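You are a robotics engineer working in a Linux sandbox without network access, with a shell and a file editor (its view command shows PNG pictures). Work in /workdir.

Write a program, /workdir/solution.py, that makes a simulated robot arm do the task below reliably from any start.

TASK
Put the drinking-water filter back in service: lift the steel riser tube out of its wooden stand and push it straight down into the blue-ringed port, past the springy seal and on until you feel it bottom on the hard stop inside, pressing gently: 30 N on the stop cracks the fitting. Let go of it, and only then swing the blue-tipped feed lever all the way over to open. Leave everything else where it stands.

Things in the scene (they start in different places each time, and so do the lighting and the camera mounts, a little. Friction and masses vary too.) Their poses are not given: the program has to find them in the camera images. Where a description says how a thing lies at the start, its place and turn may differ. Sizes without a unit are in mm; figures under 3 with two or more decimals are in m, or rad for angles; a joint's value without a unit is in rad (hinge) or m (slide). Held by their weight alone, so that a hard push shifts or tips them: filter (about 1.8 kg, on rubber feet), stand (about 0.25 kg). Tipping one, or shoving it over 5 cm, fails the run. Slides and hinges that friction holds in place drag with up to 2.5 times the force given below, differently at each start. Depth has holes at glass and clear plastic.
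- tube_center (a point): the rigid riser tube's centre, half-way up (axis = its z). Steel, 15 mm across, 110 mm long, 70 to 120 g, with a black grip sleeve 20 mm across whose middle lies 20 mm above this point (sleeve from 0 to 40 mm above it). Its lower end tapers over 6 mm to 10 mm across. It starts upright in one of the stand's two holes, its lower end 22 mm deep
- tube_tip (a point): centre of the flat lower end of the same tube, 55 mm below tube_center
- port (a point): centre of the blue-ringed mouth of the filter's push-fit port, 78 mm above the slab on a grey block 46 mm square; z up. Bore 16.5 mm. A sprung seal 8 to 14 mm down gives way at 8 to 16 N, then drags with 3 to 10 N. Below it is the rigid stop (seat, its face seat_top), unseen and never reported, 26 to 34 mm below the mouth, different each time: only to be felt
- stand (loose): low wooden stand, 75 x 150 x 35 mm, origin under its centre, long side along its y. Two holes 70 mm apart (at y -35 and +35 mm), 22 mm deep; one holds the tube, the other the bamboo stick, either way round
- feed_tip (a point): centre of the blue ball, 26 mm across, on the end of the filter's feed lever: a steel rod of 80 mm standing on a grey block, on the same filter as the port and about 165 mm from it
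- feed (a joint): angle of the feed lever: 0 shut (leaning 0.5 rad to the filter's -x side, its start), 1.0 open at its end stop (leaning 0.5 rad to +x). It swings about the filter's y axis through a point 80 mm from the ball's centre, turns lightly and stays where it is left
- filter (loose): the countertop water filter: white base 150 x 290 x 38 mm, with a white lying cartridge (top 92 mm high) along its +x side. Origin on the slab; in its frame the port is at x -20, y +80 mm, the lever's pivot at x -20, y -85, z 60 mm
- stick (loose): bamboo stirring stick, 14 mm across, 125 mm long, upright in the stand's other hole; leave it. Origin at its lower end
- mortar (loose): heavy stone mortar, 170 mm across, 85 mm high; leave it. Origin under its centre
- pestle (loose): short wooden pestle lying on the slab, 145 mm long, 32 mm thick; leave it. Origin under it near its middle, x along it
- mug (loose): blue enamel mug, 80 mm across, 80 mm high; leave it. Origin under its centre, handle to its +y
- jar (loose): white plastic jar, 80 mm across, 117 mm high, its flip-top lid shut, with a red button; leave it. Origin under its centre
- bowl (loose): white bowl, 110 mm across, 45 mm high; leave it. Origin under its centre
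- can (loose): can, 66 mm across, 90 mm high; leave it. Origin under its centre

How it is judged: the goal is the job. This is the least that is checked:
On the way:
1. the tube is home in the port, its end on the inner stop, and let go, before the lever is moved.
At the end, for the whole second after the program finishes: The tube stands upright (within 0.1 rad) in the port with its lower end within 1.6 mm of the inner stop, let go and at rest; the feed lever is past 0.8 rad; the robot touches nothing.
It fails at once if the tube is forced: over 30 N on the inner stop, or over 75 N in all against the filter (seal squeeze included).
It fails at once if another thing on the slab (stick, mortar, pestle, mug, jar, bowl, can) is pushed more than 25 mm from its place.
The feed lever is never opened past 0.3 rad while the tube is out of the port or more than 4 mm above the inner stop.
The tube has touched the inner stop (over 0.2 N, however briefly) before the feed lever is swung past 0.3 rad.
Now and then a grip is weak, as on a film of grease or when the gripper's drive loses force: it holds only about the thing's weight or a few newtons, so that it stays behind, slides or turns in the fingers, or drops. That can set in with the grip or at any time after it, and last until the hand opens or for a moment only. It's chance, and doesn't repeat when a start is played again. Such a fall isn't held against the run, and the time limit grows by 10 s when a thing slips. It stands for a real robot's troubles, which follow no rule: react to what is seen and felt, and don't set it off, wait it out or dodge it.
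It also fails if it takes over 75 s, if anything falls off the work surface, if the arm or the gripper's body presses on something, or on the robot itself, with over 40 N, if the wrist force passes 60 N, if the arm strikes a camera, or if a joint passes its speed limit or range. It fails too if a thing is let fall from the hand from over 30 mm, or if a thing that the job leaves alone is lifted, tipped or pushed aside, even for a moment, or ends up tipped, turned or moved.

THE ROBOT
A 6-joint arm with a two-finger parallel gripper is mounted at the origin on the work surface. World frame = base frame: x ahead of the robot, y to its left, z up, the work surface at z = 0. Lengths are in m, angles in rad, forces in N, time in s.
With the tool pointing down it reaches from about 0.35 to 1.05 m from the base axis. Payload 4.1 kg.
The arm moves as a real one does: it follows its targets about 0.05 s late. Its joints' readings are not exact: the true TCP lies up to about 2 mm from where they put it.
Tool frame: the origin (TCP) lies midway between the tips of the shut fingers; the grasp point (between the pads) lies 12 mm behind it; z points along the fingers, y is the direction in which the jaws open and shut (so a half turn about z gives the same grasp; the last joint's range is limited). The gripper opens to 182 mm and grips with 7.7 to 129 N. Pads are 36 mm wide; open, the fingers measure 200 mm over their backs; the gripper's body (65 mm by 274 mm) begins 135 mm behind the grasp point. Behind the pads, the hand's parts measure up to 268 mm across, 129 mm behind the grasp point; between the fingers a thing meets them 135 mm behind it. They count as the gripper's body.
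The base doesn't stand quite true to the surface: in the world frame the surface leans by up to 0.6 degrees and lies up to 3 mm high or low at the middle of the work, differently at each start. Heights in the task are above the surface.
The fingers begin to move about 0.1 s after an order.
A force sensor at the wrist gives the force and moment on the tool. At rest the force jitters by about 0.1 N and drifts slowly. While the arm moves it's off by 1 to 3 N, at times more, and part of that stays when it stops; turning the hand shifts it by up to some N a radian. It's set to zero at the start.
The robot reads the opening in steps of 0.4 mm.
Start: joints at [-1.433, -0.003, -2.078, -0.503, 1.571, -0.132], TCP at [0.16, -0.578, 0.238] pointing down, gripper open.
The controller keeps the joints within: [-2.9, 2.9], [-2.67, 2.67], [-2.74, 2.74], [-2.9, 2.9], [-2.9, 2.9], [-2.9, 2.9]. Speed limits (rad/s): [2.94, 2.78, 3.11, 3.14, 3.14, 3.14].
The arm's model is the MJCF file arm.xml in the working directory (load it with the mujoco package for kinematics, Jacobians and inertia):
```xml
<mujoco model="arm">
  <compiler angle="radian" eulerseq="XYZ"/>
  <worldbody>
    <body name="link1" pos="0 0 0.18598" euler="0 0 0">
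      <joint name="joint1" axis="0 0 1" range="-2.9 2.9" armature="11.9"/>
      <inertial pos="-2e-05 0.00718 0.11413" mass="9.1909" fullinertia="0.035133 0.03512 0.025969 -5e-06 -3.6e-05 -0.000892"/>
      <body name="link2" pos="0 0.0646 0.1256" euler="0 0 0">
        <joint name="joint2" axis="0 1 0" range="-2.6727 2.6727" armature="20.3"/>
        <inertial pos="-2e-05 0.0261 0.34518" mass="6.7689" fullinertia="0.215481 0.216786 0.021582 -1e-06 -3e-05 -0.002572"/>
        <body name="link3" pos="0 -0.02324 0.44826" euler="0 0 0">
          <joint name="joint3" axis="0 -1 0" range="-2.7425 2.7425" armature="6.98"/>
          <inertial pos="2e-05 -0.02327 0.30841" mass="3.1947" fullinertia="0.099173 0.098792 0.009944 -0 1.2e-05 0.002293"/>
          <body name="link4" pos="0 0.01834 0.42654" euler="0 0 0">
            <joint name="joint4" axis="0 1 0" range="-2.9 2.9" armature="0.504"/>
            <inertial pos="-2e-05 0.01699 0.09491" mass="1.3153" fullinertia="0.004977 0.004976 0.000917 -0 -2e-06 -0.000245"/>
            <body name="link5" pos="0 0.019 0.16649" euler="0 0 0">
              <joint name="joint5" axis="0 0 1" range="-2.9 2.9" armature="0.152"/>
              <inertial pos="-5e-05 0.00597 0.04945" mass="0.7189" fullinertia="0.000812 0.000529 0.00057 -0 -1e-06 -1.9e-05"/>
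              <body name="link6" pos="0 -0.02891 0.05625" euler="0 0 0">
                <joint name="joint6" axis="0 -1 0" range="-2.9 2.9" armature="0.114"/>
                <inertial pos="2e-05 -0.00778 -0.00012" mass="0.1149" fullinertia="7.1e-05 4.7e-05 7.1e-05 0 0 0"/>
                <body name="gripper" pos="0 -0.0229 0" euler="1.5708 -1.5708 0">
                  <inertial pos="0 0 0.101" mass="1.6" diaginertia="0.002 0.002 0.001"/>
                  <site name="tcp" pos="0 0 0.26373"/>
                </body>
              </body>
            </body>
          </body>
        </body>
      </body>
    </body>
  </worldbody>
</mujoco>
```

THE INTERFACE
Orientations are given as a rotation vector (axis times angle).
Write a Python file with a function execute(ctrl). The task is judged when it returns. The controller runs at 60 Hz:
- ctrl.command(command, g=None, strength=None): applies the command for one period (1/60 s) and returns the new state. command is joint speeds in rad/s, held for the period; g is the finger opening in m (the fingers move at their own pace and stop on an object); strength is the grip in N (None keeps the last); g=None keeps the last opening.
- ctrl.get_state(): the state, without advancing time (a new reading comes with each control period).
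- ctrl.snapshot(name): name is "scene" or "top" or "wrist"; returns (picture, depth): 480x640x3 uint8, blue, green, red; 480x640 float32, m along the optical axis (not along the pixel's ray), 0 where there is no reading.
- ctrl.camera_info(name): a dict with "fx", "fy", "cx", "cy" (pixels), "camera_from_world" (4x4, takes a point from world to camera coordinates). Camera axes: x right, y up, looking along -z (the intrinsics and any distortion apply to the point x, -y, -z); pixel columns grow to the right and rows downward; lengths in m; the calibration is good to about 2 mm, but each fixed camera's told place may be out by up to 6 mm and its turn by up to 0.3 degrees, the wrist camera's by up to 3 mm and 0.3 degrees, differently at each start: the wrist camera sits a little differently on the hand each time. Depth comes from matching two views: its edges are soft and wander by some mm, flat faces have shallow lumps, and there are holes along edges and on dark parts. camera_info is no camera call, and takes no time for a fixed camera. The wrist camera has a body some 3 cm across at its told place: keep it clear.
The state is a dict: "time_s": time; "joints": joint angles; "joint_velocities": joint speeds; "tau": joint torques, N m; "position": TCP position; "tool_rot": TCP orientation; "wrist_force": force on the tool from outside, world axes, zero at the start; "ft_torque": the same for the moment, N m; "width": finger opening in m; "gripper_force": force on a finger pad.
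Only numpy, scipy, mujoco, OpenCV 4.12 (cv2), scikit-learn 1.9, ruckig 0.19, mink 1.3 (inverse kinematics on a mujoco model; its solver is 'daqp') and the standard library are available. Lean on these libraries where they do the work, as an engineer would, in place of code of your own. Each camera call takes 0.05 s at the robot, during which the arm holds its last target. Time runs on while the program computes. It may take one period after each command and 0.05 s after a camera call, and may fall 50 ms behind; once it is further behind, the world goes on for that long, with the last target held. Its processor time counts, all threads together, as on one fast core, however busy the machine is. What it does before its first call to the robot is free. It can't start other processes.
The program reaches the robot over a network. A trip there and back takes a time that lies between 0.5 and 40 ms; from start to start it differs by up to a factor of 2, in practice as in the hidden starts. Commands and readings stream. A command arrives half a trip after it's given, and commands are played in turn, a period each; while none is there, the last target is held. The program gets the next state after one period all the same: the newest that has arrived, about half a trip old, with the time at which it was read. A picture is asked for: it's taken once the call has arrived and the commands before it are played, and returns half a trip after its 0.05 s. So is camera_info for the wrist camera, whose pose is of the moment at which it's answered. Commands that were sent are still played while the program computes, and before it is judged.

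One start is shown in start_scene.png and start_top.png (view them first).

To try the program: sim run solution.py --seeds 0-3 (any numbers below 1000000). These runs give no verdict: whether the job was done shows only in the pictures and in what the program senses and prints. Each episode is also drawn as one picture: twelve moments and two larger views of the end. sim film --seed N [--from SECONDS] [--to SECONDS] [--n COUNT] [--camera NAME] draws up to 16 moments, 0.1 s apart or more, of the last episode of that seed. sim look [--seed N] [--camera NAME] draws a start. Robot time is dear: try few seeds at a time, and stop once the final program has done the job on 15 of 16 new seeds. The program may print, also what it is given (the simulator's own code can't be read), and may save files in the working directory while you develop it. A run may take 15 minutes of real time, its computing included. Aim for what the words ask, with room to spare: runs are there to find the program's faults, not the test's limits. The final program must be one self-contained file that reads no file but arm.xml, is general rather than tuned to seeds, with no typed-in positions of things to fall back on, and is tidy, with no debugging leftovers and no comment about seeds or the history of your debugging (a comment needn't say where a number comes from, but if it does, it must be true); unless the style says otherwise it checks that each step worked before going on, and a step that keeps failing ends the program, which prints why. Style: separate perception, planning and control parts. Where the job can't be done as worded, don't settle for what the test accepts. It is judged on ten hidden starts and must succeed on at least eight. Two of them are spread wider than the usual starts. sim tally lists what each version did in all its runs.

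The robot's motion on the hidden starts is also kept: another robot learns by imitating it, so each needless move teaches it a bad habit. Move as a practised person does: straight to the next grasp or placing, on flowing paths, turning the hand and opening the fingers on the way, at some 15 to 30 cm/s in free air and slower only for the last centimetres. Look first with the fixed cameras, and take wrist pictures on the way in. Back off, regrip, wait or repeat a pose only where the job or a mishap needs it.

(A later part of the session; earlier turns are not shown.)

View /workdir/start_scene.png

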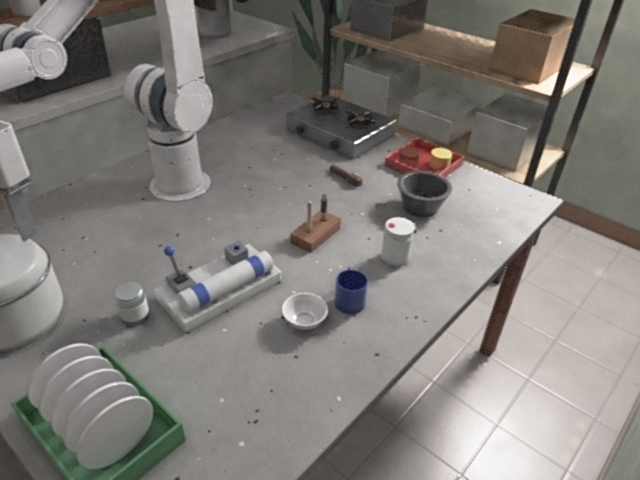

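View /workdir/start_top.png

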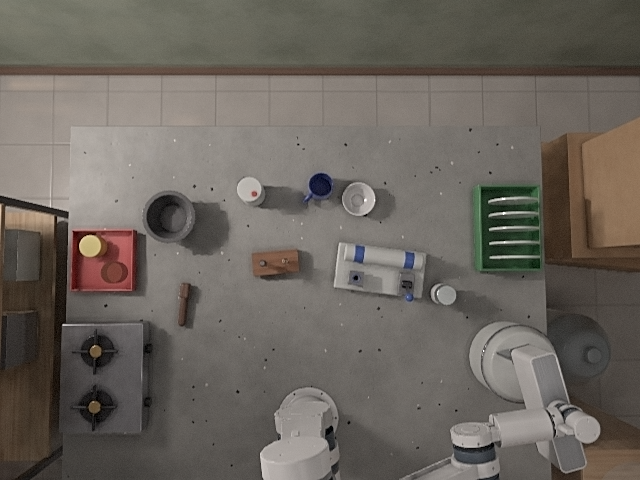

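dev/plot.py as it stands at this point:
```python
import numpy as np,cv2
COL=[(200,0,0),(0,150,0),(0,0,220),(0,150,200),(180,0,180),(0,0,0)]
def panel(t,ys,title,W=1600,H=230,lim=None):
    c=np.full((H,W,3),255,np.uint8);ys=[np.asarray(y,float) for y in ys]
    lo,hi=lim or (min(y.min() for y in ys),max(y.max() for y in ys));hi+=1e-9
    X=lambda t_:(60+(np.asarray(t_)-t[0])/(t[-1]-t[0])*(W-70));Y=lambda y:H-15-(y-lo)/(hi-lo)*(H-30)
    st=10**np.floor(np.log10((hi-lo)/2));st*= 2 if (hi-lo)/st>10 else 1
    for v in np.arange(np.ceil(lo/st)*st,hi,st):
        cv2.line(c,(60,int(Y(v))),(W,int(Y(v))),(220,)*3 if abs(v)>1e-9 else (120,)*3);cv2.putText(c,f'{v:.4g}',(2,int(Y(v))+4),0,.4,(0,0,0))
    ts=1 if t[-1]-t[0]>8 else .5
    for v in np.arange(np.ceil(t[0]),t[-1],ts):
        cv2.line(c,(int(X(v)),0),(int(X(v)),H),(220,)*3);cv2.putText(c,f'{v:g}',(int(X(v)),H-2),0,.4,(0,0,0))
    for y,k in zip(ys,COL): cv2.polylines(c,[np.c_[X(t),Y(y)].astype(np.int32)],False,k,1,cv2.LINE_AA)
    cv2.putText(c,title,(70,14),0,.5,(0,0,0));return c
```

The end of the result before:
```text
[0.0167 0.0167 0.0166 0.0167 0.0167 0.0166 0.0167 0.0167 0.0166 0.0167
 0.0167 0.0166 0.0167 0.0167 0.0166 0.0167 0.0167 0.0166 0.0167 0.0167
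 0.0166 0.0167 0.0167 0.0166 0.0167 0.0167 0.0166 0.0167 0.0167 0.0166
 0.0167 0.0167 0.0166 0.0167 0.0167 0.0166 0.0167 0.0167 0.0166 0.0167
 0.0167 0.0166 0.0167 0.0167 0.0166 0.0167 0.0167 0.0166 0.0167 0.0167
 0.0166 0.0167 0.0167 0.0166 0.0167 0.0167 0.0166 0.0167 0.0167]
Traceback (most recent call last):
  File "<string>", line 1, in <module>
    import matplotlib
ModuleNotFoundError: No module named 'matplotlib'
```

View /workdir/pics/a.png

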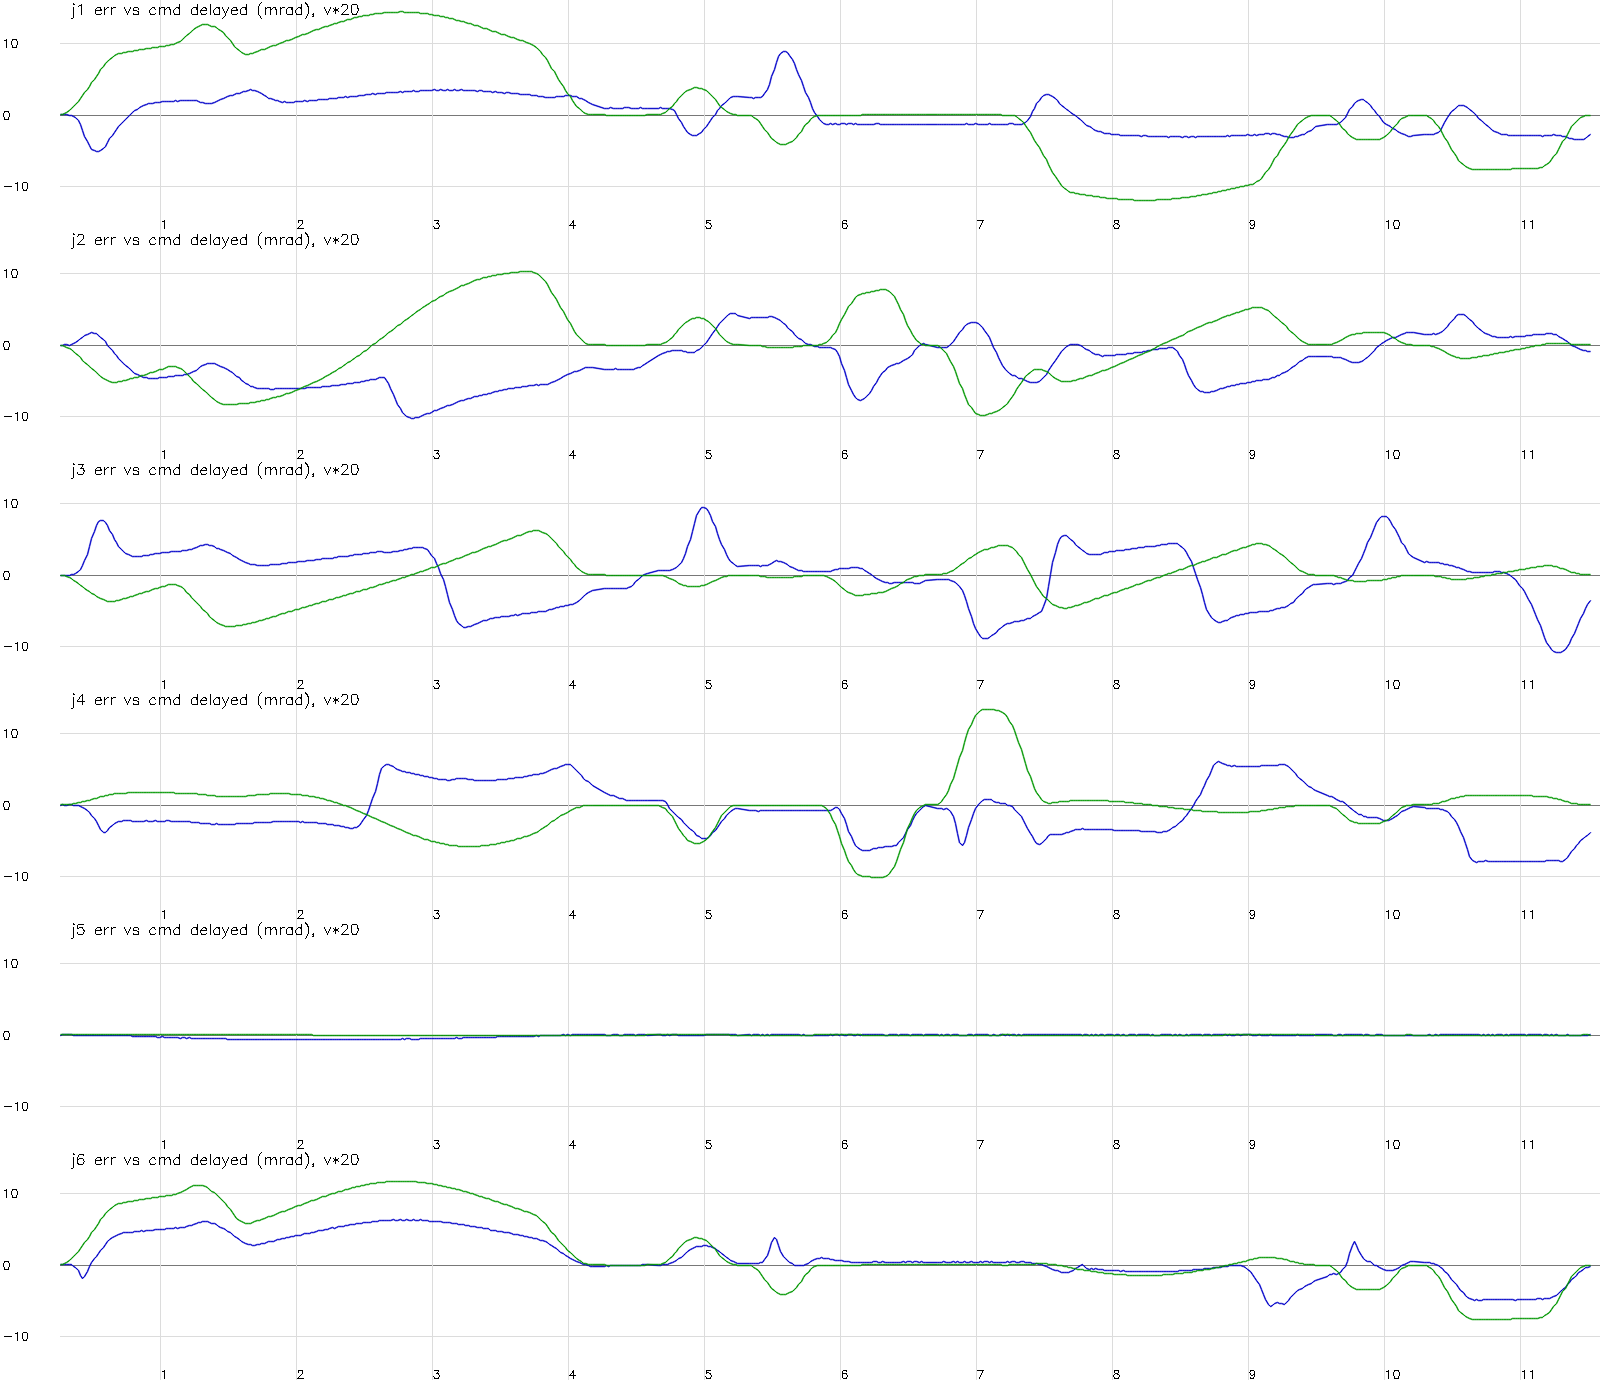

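```bash
cd /workdir; cat > dev/v6.py <<'E'
import pickle,glob,sys,mujoco;sys.path.insert(0,'dev')
from plot import *
m=mujoco.MjModel.from_xml_path('arm.xml');d=mujoco.MjData(m)
o=pickle.load(open(sorted(glob.glob('data/e1*'))[0],'rb'));L=o['log']
t=np.array([l['time_s'] for l in L]);q=np.array([l['q'] for l in L]);j=np.array([l['joints'] for l in L]);tau=np.array([l['tau'] for l in L]);jv=np.array([l['joint_velocities'] for l in L])
G=[]
for a,b in zip(j,jv):
    d.qpos[:]=a;d.qvel[:]=b;mujoco.mj_forward(m,d);G.append(d.qfrc_bias.copy())
G=np.array(G);P=[]
v=np.gradient(q,axis=0)*60
for k in range(4):
    ql=np.interp(t-.05,t,q[:,k])
    P.append(panel(t,[(ql-j[:,k])*1000,jv[:,k]*20,(tau-G)[:,k]*(1 if k<3 else 4)],f'j{k+1} cmd(-.05)-meas (mrad), meas v*20, tau-G',lim=(-18,18),H=330))
cv2.imwrite('pics/a.png',np.vstack(P))
E
python dev/v6.py
```

View /workdir/pics/a.png

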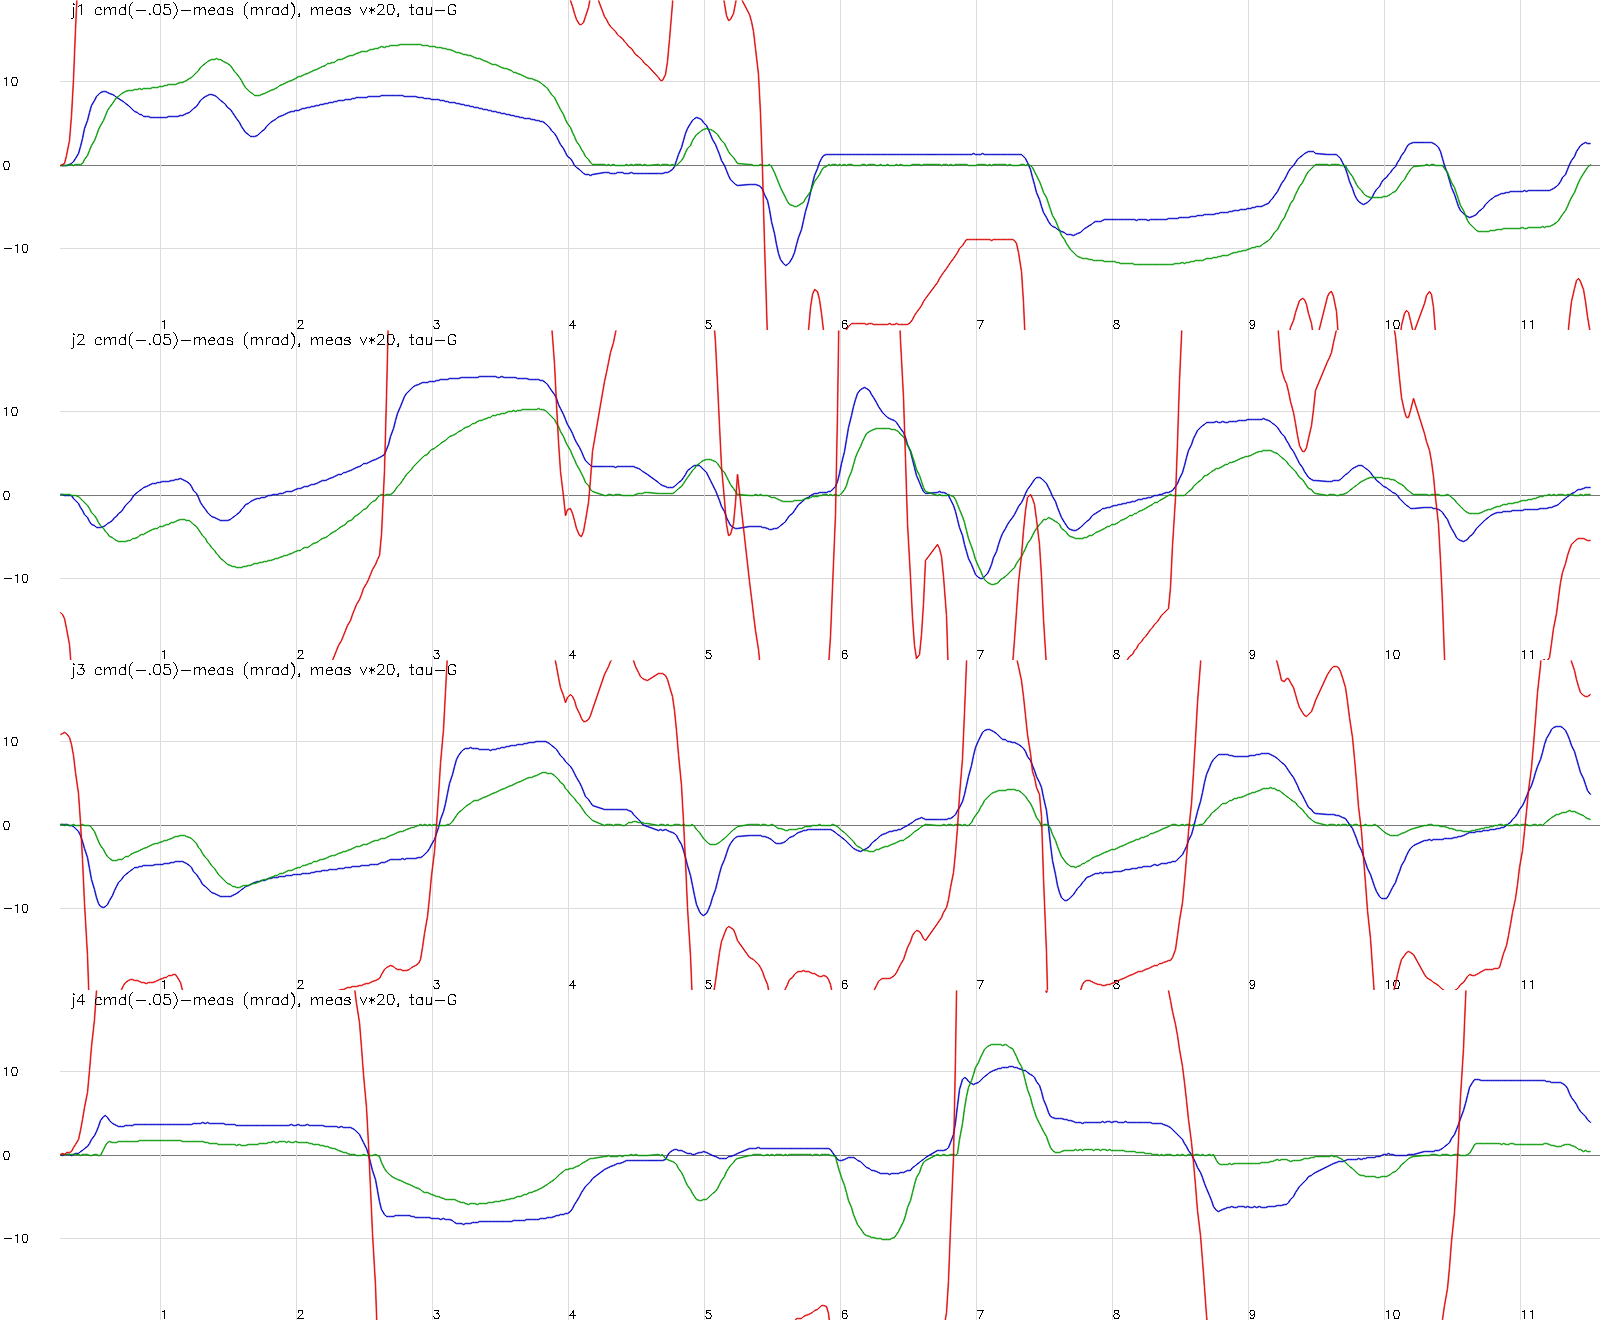

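```bash
cd /workdir; cat > dev/v7.py <<'E'
import pickle,glob,sys,mujoco;sys.path.insert(0,'dev')
from plot import *
m=mujoco.MjModel.from_xml_path('arm.xml');d=mujoco.MjData(m)
P=[]
for n,f in enumerate(sorted(glob.glob('data/e1*'))):
    o=pickle.load(open(f,'rb'));L=o['log']
    t=np.array([l['time_s'] for l in L]);q=np.array([l['q'] for l in L]);j=np.array([l['joints'] for l in L]);tau=np.array([l['tau'] for l in L]);jv=np.array([l['joint_velocities'] for l in L])
    G=[]
    for a,b in zip(j,jv):
        d.qpos[:]=a;d.qvel[:]=b;mujoco.mj_forward(m,d);G.append(d.qfrc_bias.copy())
    G=np.array(G);v=np.gradient(q,axis=0)*60
    s=(t>.45)&(t<3.4)
    for k in (0,1,2,3,5):
        A=np.c_[q[:,k]-j[:,k],v[:,k],jv[:,k],np.ones(len(t))]
        c=np.linalg.lstsq(A[s],(tau-G)[s,k],rcond=None)[0];r=(tau-G)[:,k]-A@c
        print(k+1,np.round(c,1),round(r[s].std(),2), 'fric',np.round(np.percentile((tau-G)[abs(jv[:,k])>.02,k],[20,80]),1))
        if n==0 and k<4:P.append(panel(t,[(tau-G)[:,k],r,abs(v).max(1)*40],f'j{k+1} tau-G, residual (integrator), vmax*40',H=330))
cv2.imwrite('pics/a.png',np.vstack(P))
E
python dev/v7.py
```

View /workdir/pics/a.png

```text
1 [2741.4   44.3 -164.9   25.1] 1.09 fric [-50.9  54.8]
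2 [4998.6   23.3 -262.9  -30.9] 2.97 fric [-31.7  39.5]
3 [3233.3  -59.2 -106.4   -3.4] 1.72 fric [-22.  23.]
4 [1201.2  -34.7  -29.2    1.7] 0.27 fric [-6.4  5.9]
6 [33.4  1.2 -2.4  1.2] 0.02 fric [-1.2  1.5]
1 [2763.7   72.1 -173.5   26.7] 0.99 fric [-46.4  56.2]
2 [5087.2   73.  -276.3  -31.7] 2.8 fric [-31.5  39.6]
3 [3231.8  -25.1 -113.9   -3.7] 1.56 fric [-21.5  23.5]
4 [1189.4  -23.3  -29.8    1.8] 0.24 fric [-6.4  5.9]
6 [20.3  1.6 -2.   1.2] 0.02 fric [-1.4  1.5]
```

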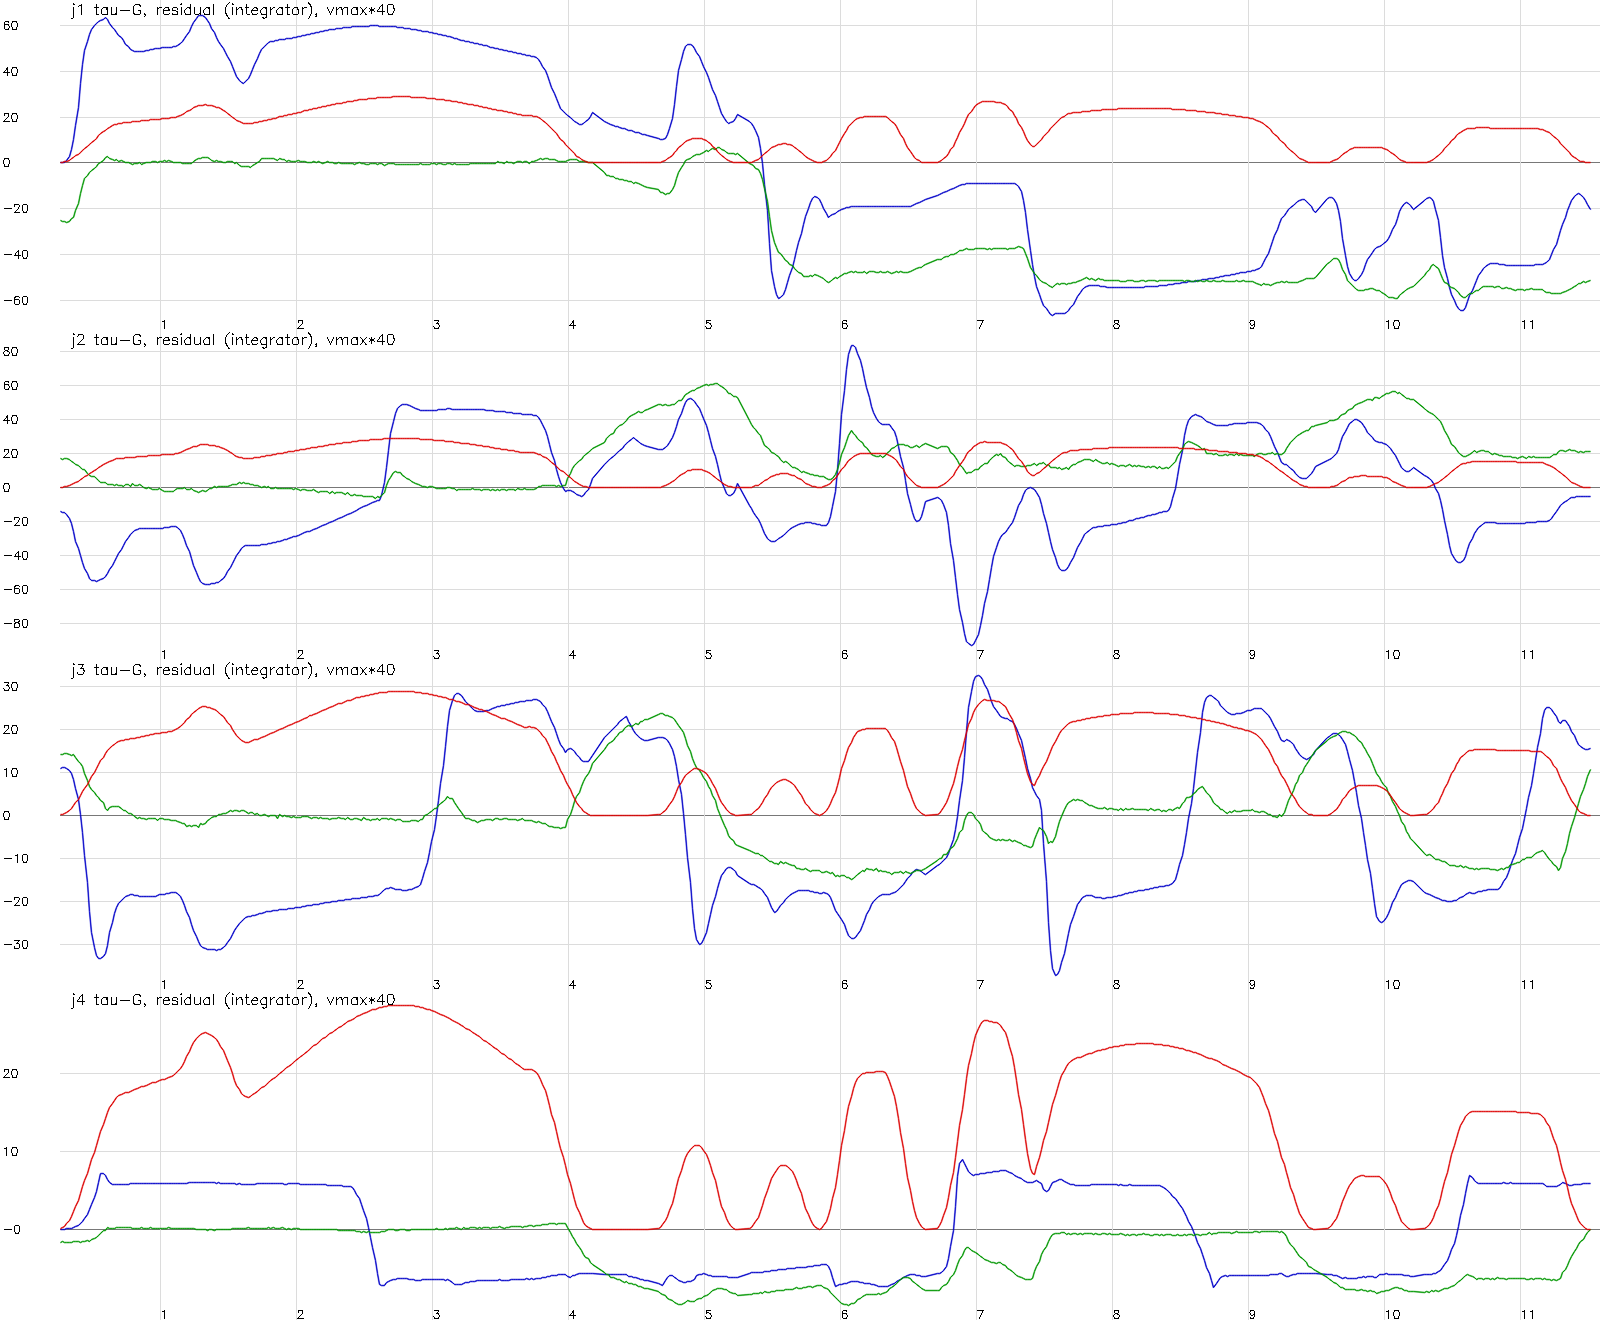

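```bash
cd /workdir; cat > dev/ident.py <<'E'
import pickle,glob,sys,mujoco;sys.path.insert(0,'dev')
from plot import *
from scipy.optimize import least_squares
from scipy.signal import lfilter,savgol_filter
m=mujoco.MjModel.from_xml_path('arm.xml');d=mujoco.MjData(m)
P=[]
for n,f in enumerate(sorted(glob.glob('data/e1*'))):
    o=pickle.load(open(f,'rb'));L=o['log']
    t=np.array([l['time_s'] for l in L]);q=np.array([l['q'] for l in L]);j=np.array([l['joints'] for l in L]);tau=np.array([l['tau'] for l in L]);jv=np.array([l['joint_velocities'] for l in L])
    G=[];Ma=[];acc=savgol_filter(jv,5,2,deriv=1,delta=1/60,axis=0)
    for a,b,c in zip(j,jv,acc):
        d.qpos[:]=a;d.qvel[:]=b;mujoco.mj_forward(m,d);G.append(d.qfrc_bias.copy());r=np.zeros(6);mujoco.mj_mulM(m,d,r,c);Ma.append(r)
    G=np.array(G);Ma=np.array(Ma)
    h=.002;T=np.arange(t[0],t[-1],h);I=lambda x,tt=t,T=T:np.stack([np.interp(T,tt,x[:,k]) for k in range(6)],1)
    J=I(j);JV=I(jv);Y=I(tau-G)
    def fit(x,show=False):
        dl,tf,th=x
        r=I(q,t+dl);a=h/(abs(tf)+h);r=lfilter([a],[1,a-1],r-r[0],axis=0)+r[0];rv=np.gradient(r,axis=0)/h
        out=[]
        gate=1/(1+np.exp((abs(rv).max(1)-th)/.01))
        for k in (0,1,2,3,5):
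            e=r[:,k]-J[:,k]
            A=np.c_[e,rv[:,k],JV[:,k],np.cumsum(e*gate)*h,np.ones(len(T))]
            c=np.linalg.lstsq(A,Y[:,k],rcond=None)[0];res=Y[:,k]-A@c;out.append(res/Y[:,k].std())
            if show:
                print(k+1,np.round(c,1),round(res.std(),2))
                if n==0:P.append(panel(T,[Y[:,k],A@c,gate*10],str(k+1),H=280))
        return np.concatenate(out)
    best=min((least_squares(fit,[.02,.02,th],x_scale=[.01,.01,.1],diff_step=.02) for th in (.15,.3,.4)),key=lambda s:s.cost);print(best.x);fit(best.x,True)
    for k in (0,1,2,3,5):
        s=abs(jv[:,k])>.015;A=np.c_[np.sign(jv[:,k]),jv[:,k],np.ones(len(t)),G[:,k]*(k in(1,2)),Ma[:,k]][s];y=(tau-G-Ma)[s,k];c=np.linalg.lstsq(A,y,rcond=None)[0];print(' plant',k+1,np.round(c,2),round((y-A@c).std(),2))
cv2.imwrite('pics/a.png',np.vstack(P))
E
python dev/ident.py
```

View /workdir/pics/a.png

```text
[0.03115381 0.01676668 0.24023288]
1 [ 4.11740e+03  2.96800e+02 -3.02900e+02  1.46255e+04  9.90000e+00] 2.4
2 [ 6040.    361.5  -375.5 15893.1   -27.9] 7.91
3 [ 3.2388e+03  1.0180e+02 -1.0840e+02  7.9763e+03  6.5000e+00] 5.5
4 [ 1.1262e+03  2.7500e+01 -3.2100e+01  6.1623e+03 -3.0000e-01] 0.63
6 [ 4.1210e+02  1.4000e+00 -3.6000e+00  1.3116e+03  3.0000e-01] 0.2
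 plant 1 [30.04 39.82 -0.09  0.   -0.05] 0.35
 plant 2 [23.31 36.44 -0.1   0.   -0.04] 0.85
 plant 3 [18.62 18.7   0.8  -0.03 -0.03] 0.37
 plant 4 [ 5.77  2.57 -0.03  0.   -0.09] 0.08
 plant 6 [ 1.19  0.52 -0.    0.   -0.02] 0.03
[0.02135484 0.01655009 0.28171091]
1 [ 4.46520e+03  3.12200e+02 -3.28700e+02  1.48101e+04  2.70000e+00] 2.01
2 [ 5092.5   406.4  -408.  11618.8   -23.3] 7.6
3 [2609.2  184.1 -144.8 9460.5   16.6] 6.93
4 [ 1.1743e+03  3.1000e+01 -3.8100e+01  5.0686e+03 -6.0000e-01] 0.75
6 [ 5.239e+02  5.200e+00 -8.400e+00  1.142e+03 -1.000e-01] 0.22
 plant 1 [30.02 39.84 -0.    0.   -0.04] 0.4
 plant 2 [ 2.305e+01  3.694e+01 -1.200e-01 -2.000e-02 -3.000e-02] 0.9
 plant 3 [18.66 18.6   1.56 -0.05 -0.04] 0.3
 plant 4 [ 5.78  2.56 -0.05  0.   -0.08] 0.1
 plant 6 [ 1.19  0.53 -0.    0.   -0.08] 0.03
```

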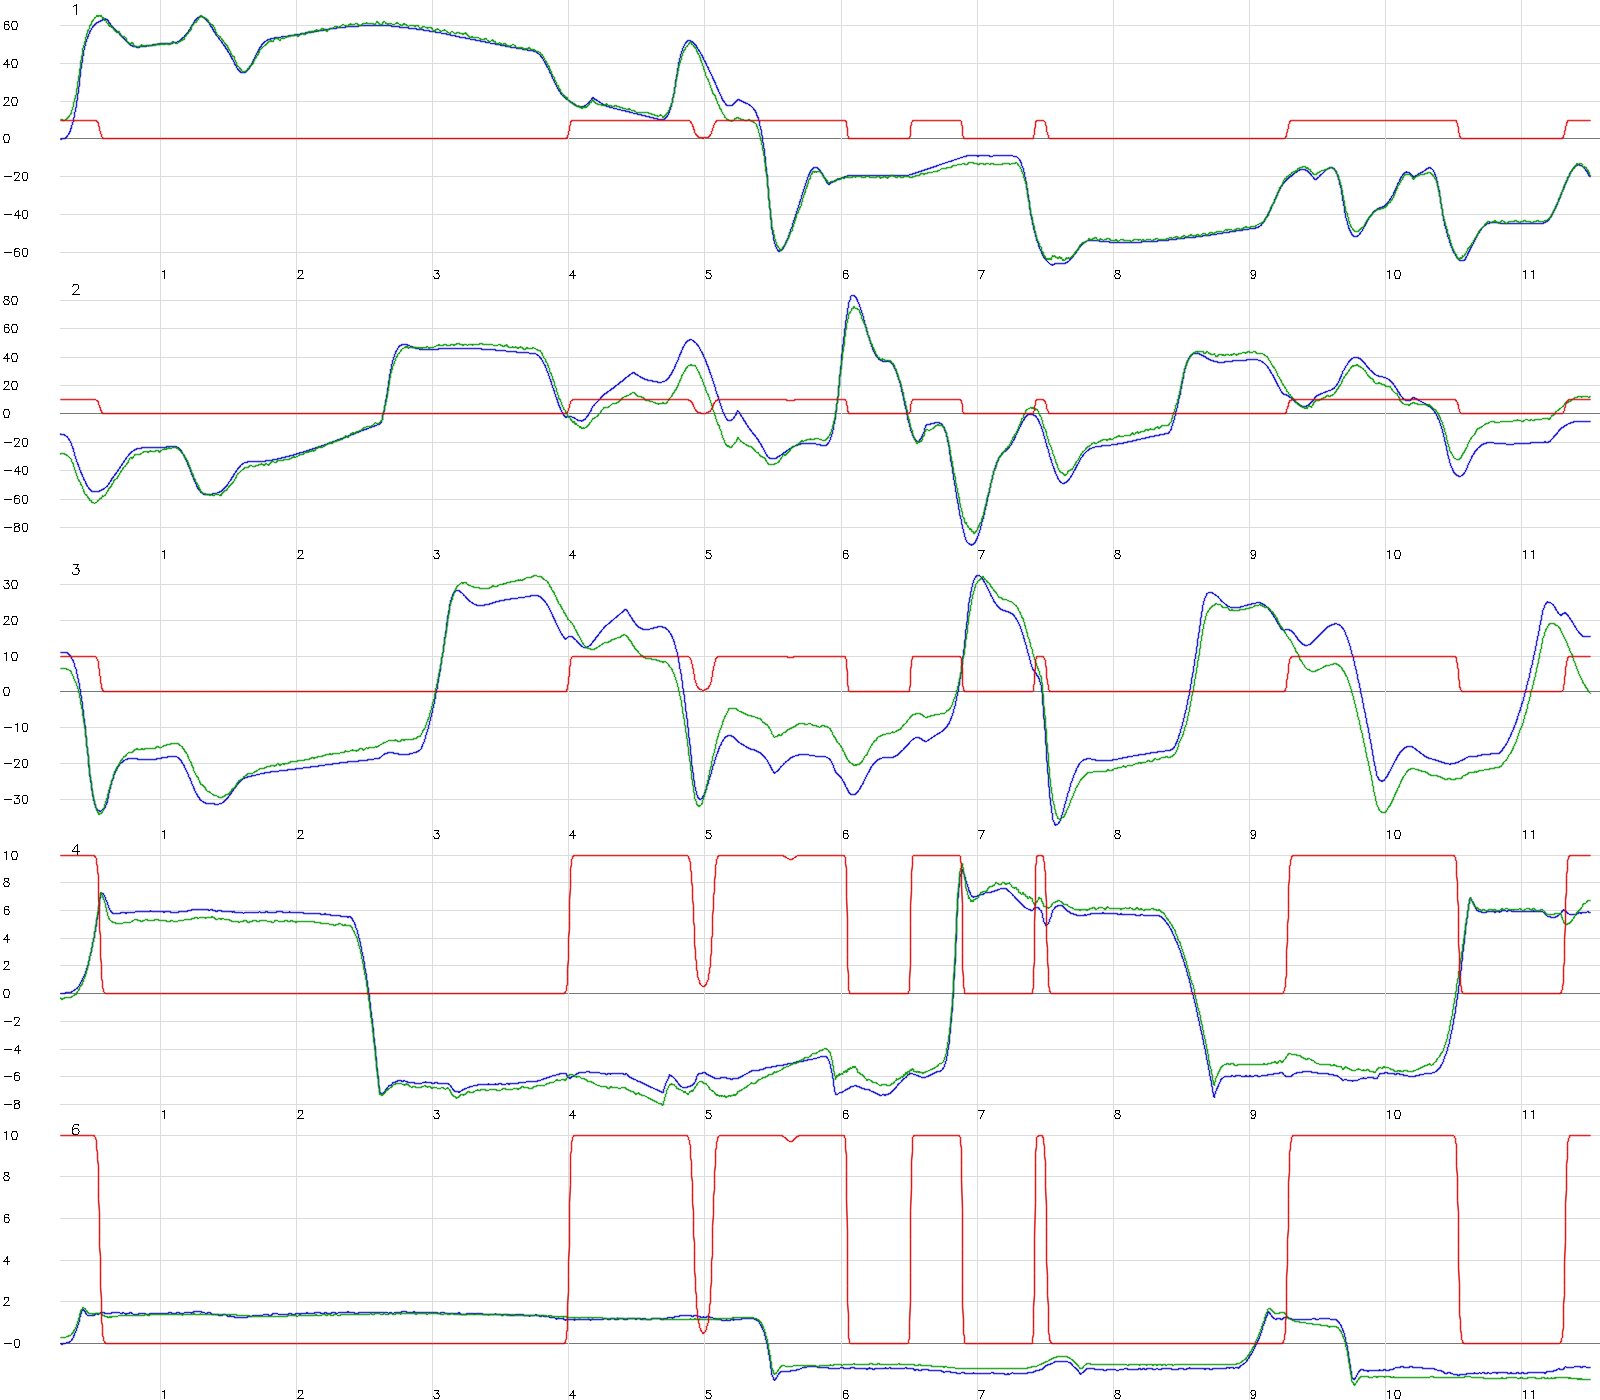

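```bash
cd /workdir; cat > dev/ident2.py <<'E'
import pickle,glob,sys,mujoco;sys.path.insert(0,'dev')
from plot import *
from scipy.optimize import least_squares
from scipy.signal import lfilter,savgol_filter
np.set_printoptions(suppress=True,linewidth=150)
m=mujoco.MjModel.from_xml_path('arm.xml');d=mujoco.MjData(m)
P=[]
for n,f in enumerate(sorted(glob.glob('data/e1*'))):
    o=pickle.load(open(f,'rb'));L=o['log']
    t=np.array([l['time_s'] for l in L]);q=np.array([l['q'] for l in L]);j=np.array([l['joints'] for l in L]);tau=np.array([l['tau'] for l in L]);jv=np.array([l['joint_velocities'] for l in L])
    G=[]
    for a,b in zip(j,jv):
        d.qpos[:]=a;d.qvel[:]=0;mujoco.mj_forward(m,d);G.append(d.qfrc_bias.copy())
    G=np.array(G)
    h=.002;T=np.arange(t[0],t[-1],h);I=lambda x,tt=t,T=T:np.stack([np.interp(T,tt,x[:,k]) for k in range(6)],1)
    J=I(j);JV=I(jv);Y=I(tau-G);GG=I(G)
    for mode in (0,1,2):
      def fit(x,show=False):
        dl,tf,th,w=x
        r=I(q,t+dl);a=h/(abs(tf)+h);r=lfilter([a],[1,a-1],r-r[0],axis=0)+r[0];rv=np.gradient(r,axis=0)/h
        out=[]
        sp=[abs(rv).max(1),abs(JV).max(1),np.linalg.norm(rv,axis=1)][mode]
        gate=1/(1+np.exp(np.clip((sp-th)/abs(w),-50,50)))
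        for k in (0,1,2,3,5):
            e=r[:,k]-J[:,k]
            A=np.c_[e,rv[:,k],JV[:,k],np.cumsum(e*gate)*h,GG[:,k]*(k in (1,2))];N=60
            dA=A[N:]-A[:-N];dY=Y[N:,k]-Y[:-N,k]
            c=np.linalg.lstsq(dA,dY,rcond=None)[0];res=dY-dA@c;out.append(res/dY.std())
            if show:
                print(k+1,np.round(c,2),round(res.std(),2))
                if n==0 and mode==0:P.append(panel(T,[Y[:,k]-A[:,[0,1,2,4]]@c[[0,1,2,4]],A[:,3]*c[3],gate*10,e*1000],str(k+1),H=280))
        return np.concatenate(out)
      best=min((least_squares(fit,[.02,.02,th,.02],x_scale=[.01,.01,.1,.02],diff_step=.02) for th in (.2,.35)),key=lambda s:s.cost);print(mode,best.x,best.cost);fit(best.x,True)
cv2.imwrite('pics/a.png',np.vstack(P))
E
python dev/ident2.py
```

View /workdir/pics/a.png

```text
0 [0.02210742 0.02900956 0.29835661 0.00715325] 60.45874493435983
1 [ 4479.45   359.45  -361.89 18252.32     0.  ] 0.68
2 [ 6319.98   449.76  -451.81 24314.11    -0.18] 1.11
3 [ 3270.39   168.22  -175.27 12377.38    -0.09] 0.55
4 [1159.95   29.76  -31.38 4614.69    0.  ] 0.12
6 [ 400.63    4.3    -4.97 1592.23    0.  ] 0.03
1 [0.02215648 0.02914601 0.31855492 0.00476195] 63.29107483474144
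1 [ 4544.91   359.1   -363.85 18253.11     0.  ] 0.7
2 [ 6317.18   453.31  -455.51 24261.09    -0.19] 1.14
3 [ 3266.52   168.92  -176.39 12411.69    -0.13] 0.53
4 [1147.69   30.24  -31.6  4557.45    0.  ] 0.12
6 [ 400.48    4.29   -4.93 1612.9     0.  ] 0.03
2 [0.02200369 0.02889796 0.42511719 0.00000029] 95.29781919620444
1 [ 4408.3    356.28  -357.6  18094.72     0.  ] 0.93
2 [ 6200.24   451.89  -454.54 23972.37    -0.2 ] 1.34
3 [ 3238.73   163.52  -169.92 12691.2     -0.24] 0.75
4 [1163.94   29.06  -31.01 4498.27    0.  ] 0.17
6 [ 399.46    4.39   -5.08 1552.22    0.  ] 0.04
0 [0.01411839 0.02872361 0.29918901 0.00302247] 66.51819351287955
1 [ 4492.32   365.15  -367.47 18355.6      0.  ] 0.71
2 [ 6234.57   448.34  -450.08 24273.37    -0.1 ] 1.13
3 [ 3247.37   170.08  -175.36 12382.1     -0.09] 0.6
4 [1169.74   30.5   -32.23 4598.09    0.  ] 0.12
6 [ 404.81    4.27   -4.94 1606.63    0.  ] 0.03
1 [0.01420816 0.02860974 0.30108999 0.00268871] 72.69446805935269
1 [ 4492.3    364.25  -367.08 18359.3      0.  ] 0.76
2 [ 6252.81   444.21  -448.84 24552.47    -0.14] 1.18
3 [ 3249.28   166.83  -173.5  12517.43    -0.15] 0.63
4 [1167.47   30.66  -32.69 4621.95    0.  ] 0.13
6 [ 405.22    4.26   -4.94 1609.95    0.  ] 0.03
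2 [0.01427759 0.02863067 0.48569187 0.00292959] 118.86012026569135
1 [ 4561.97   362.73  -368.02 17986.07     0.  ] 0.93
2 [ 6099.48   455.67  -458.37 23533.86    -0.1 ] 1.66
3 [ 3204.9    168.31  -172.53 12104.05    -0.32] 0.73
4 [1118.29   34.72  -35.89 4311.87    0.  ] 0.32
6 [ 405.39    4.27   -4.94 1618.45    0.  ] 0.03
```

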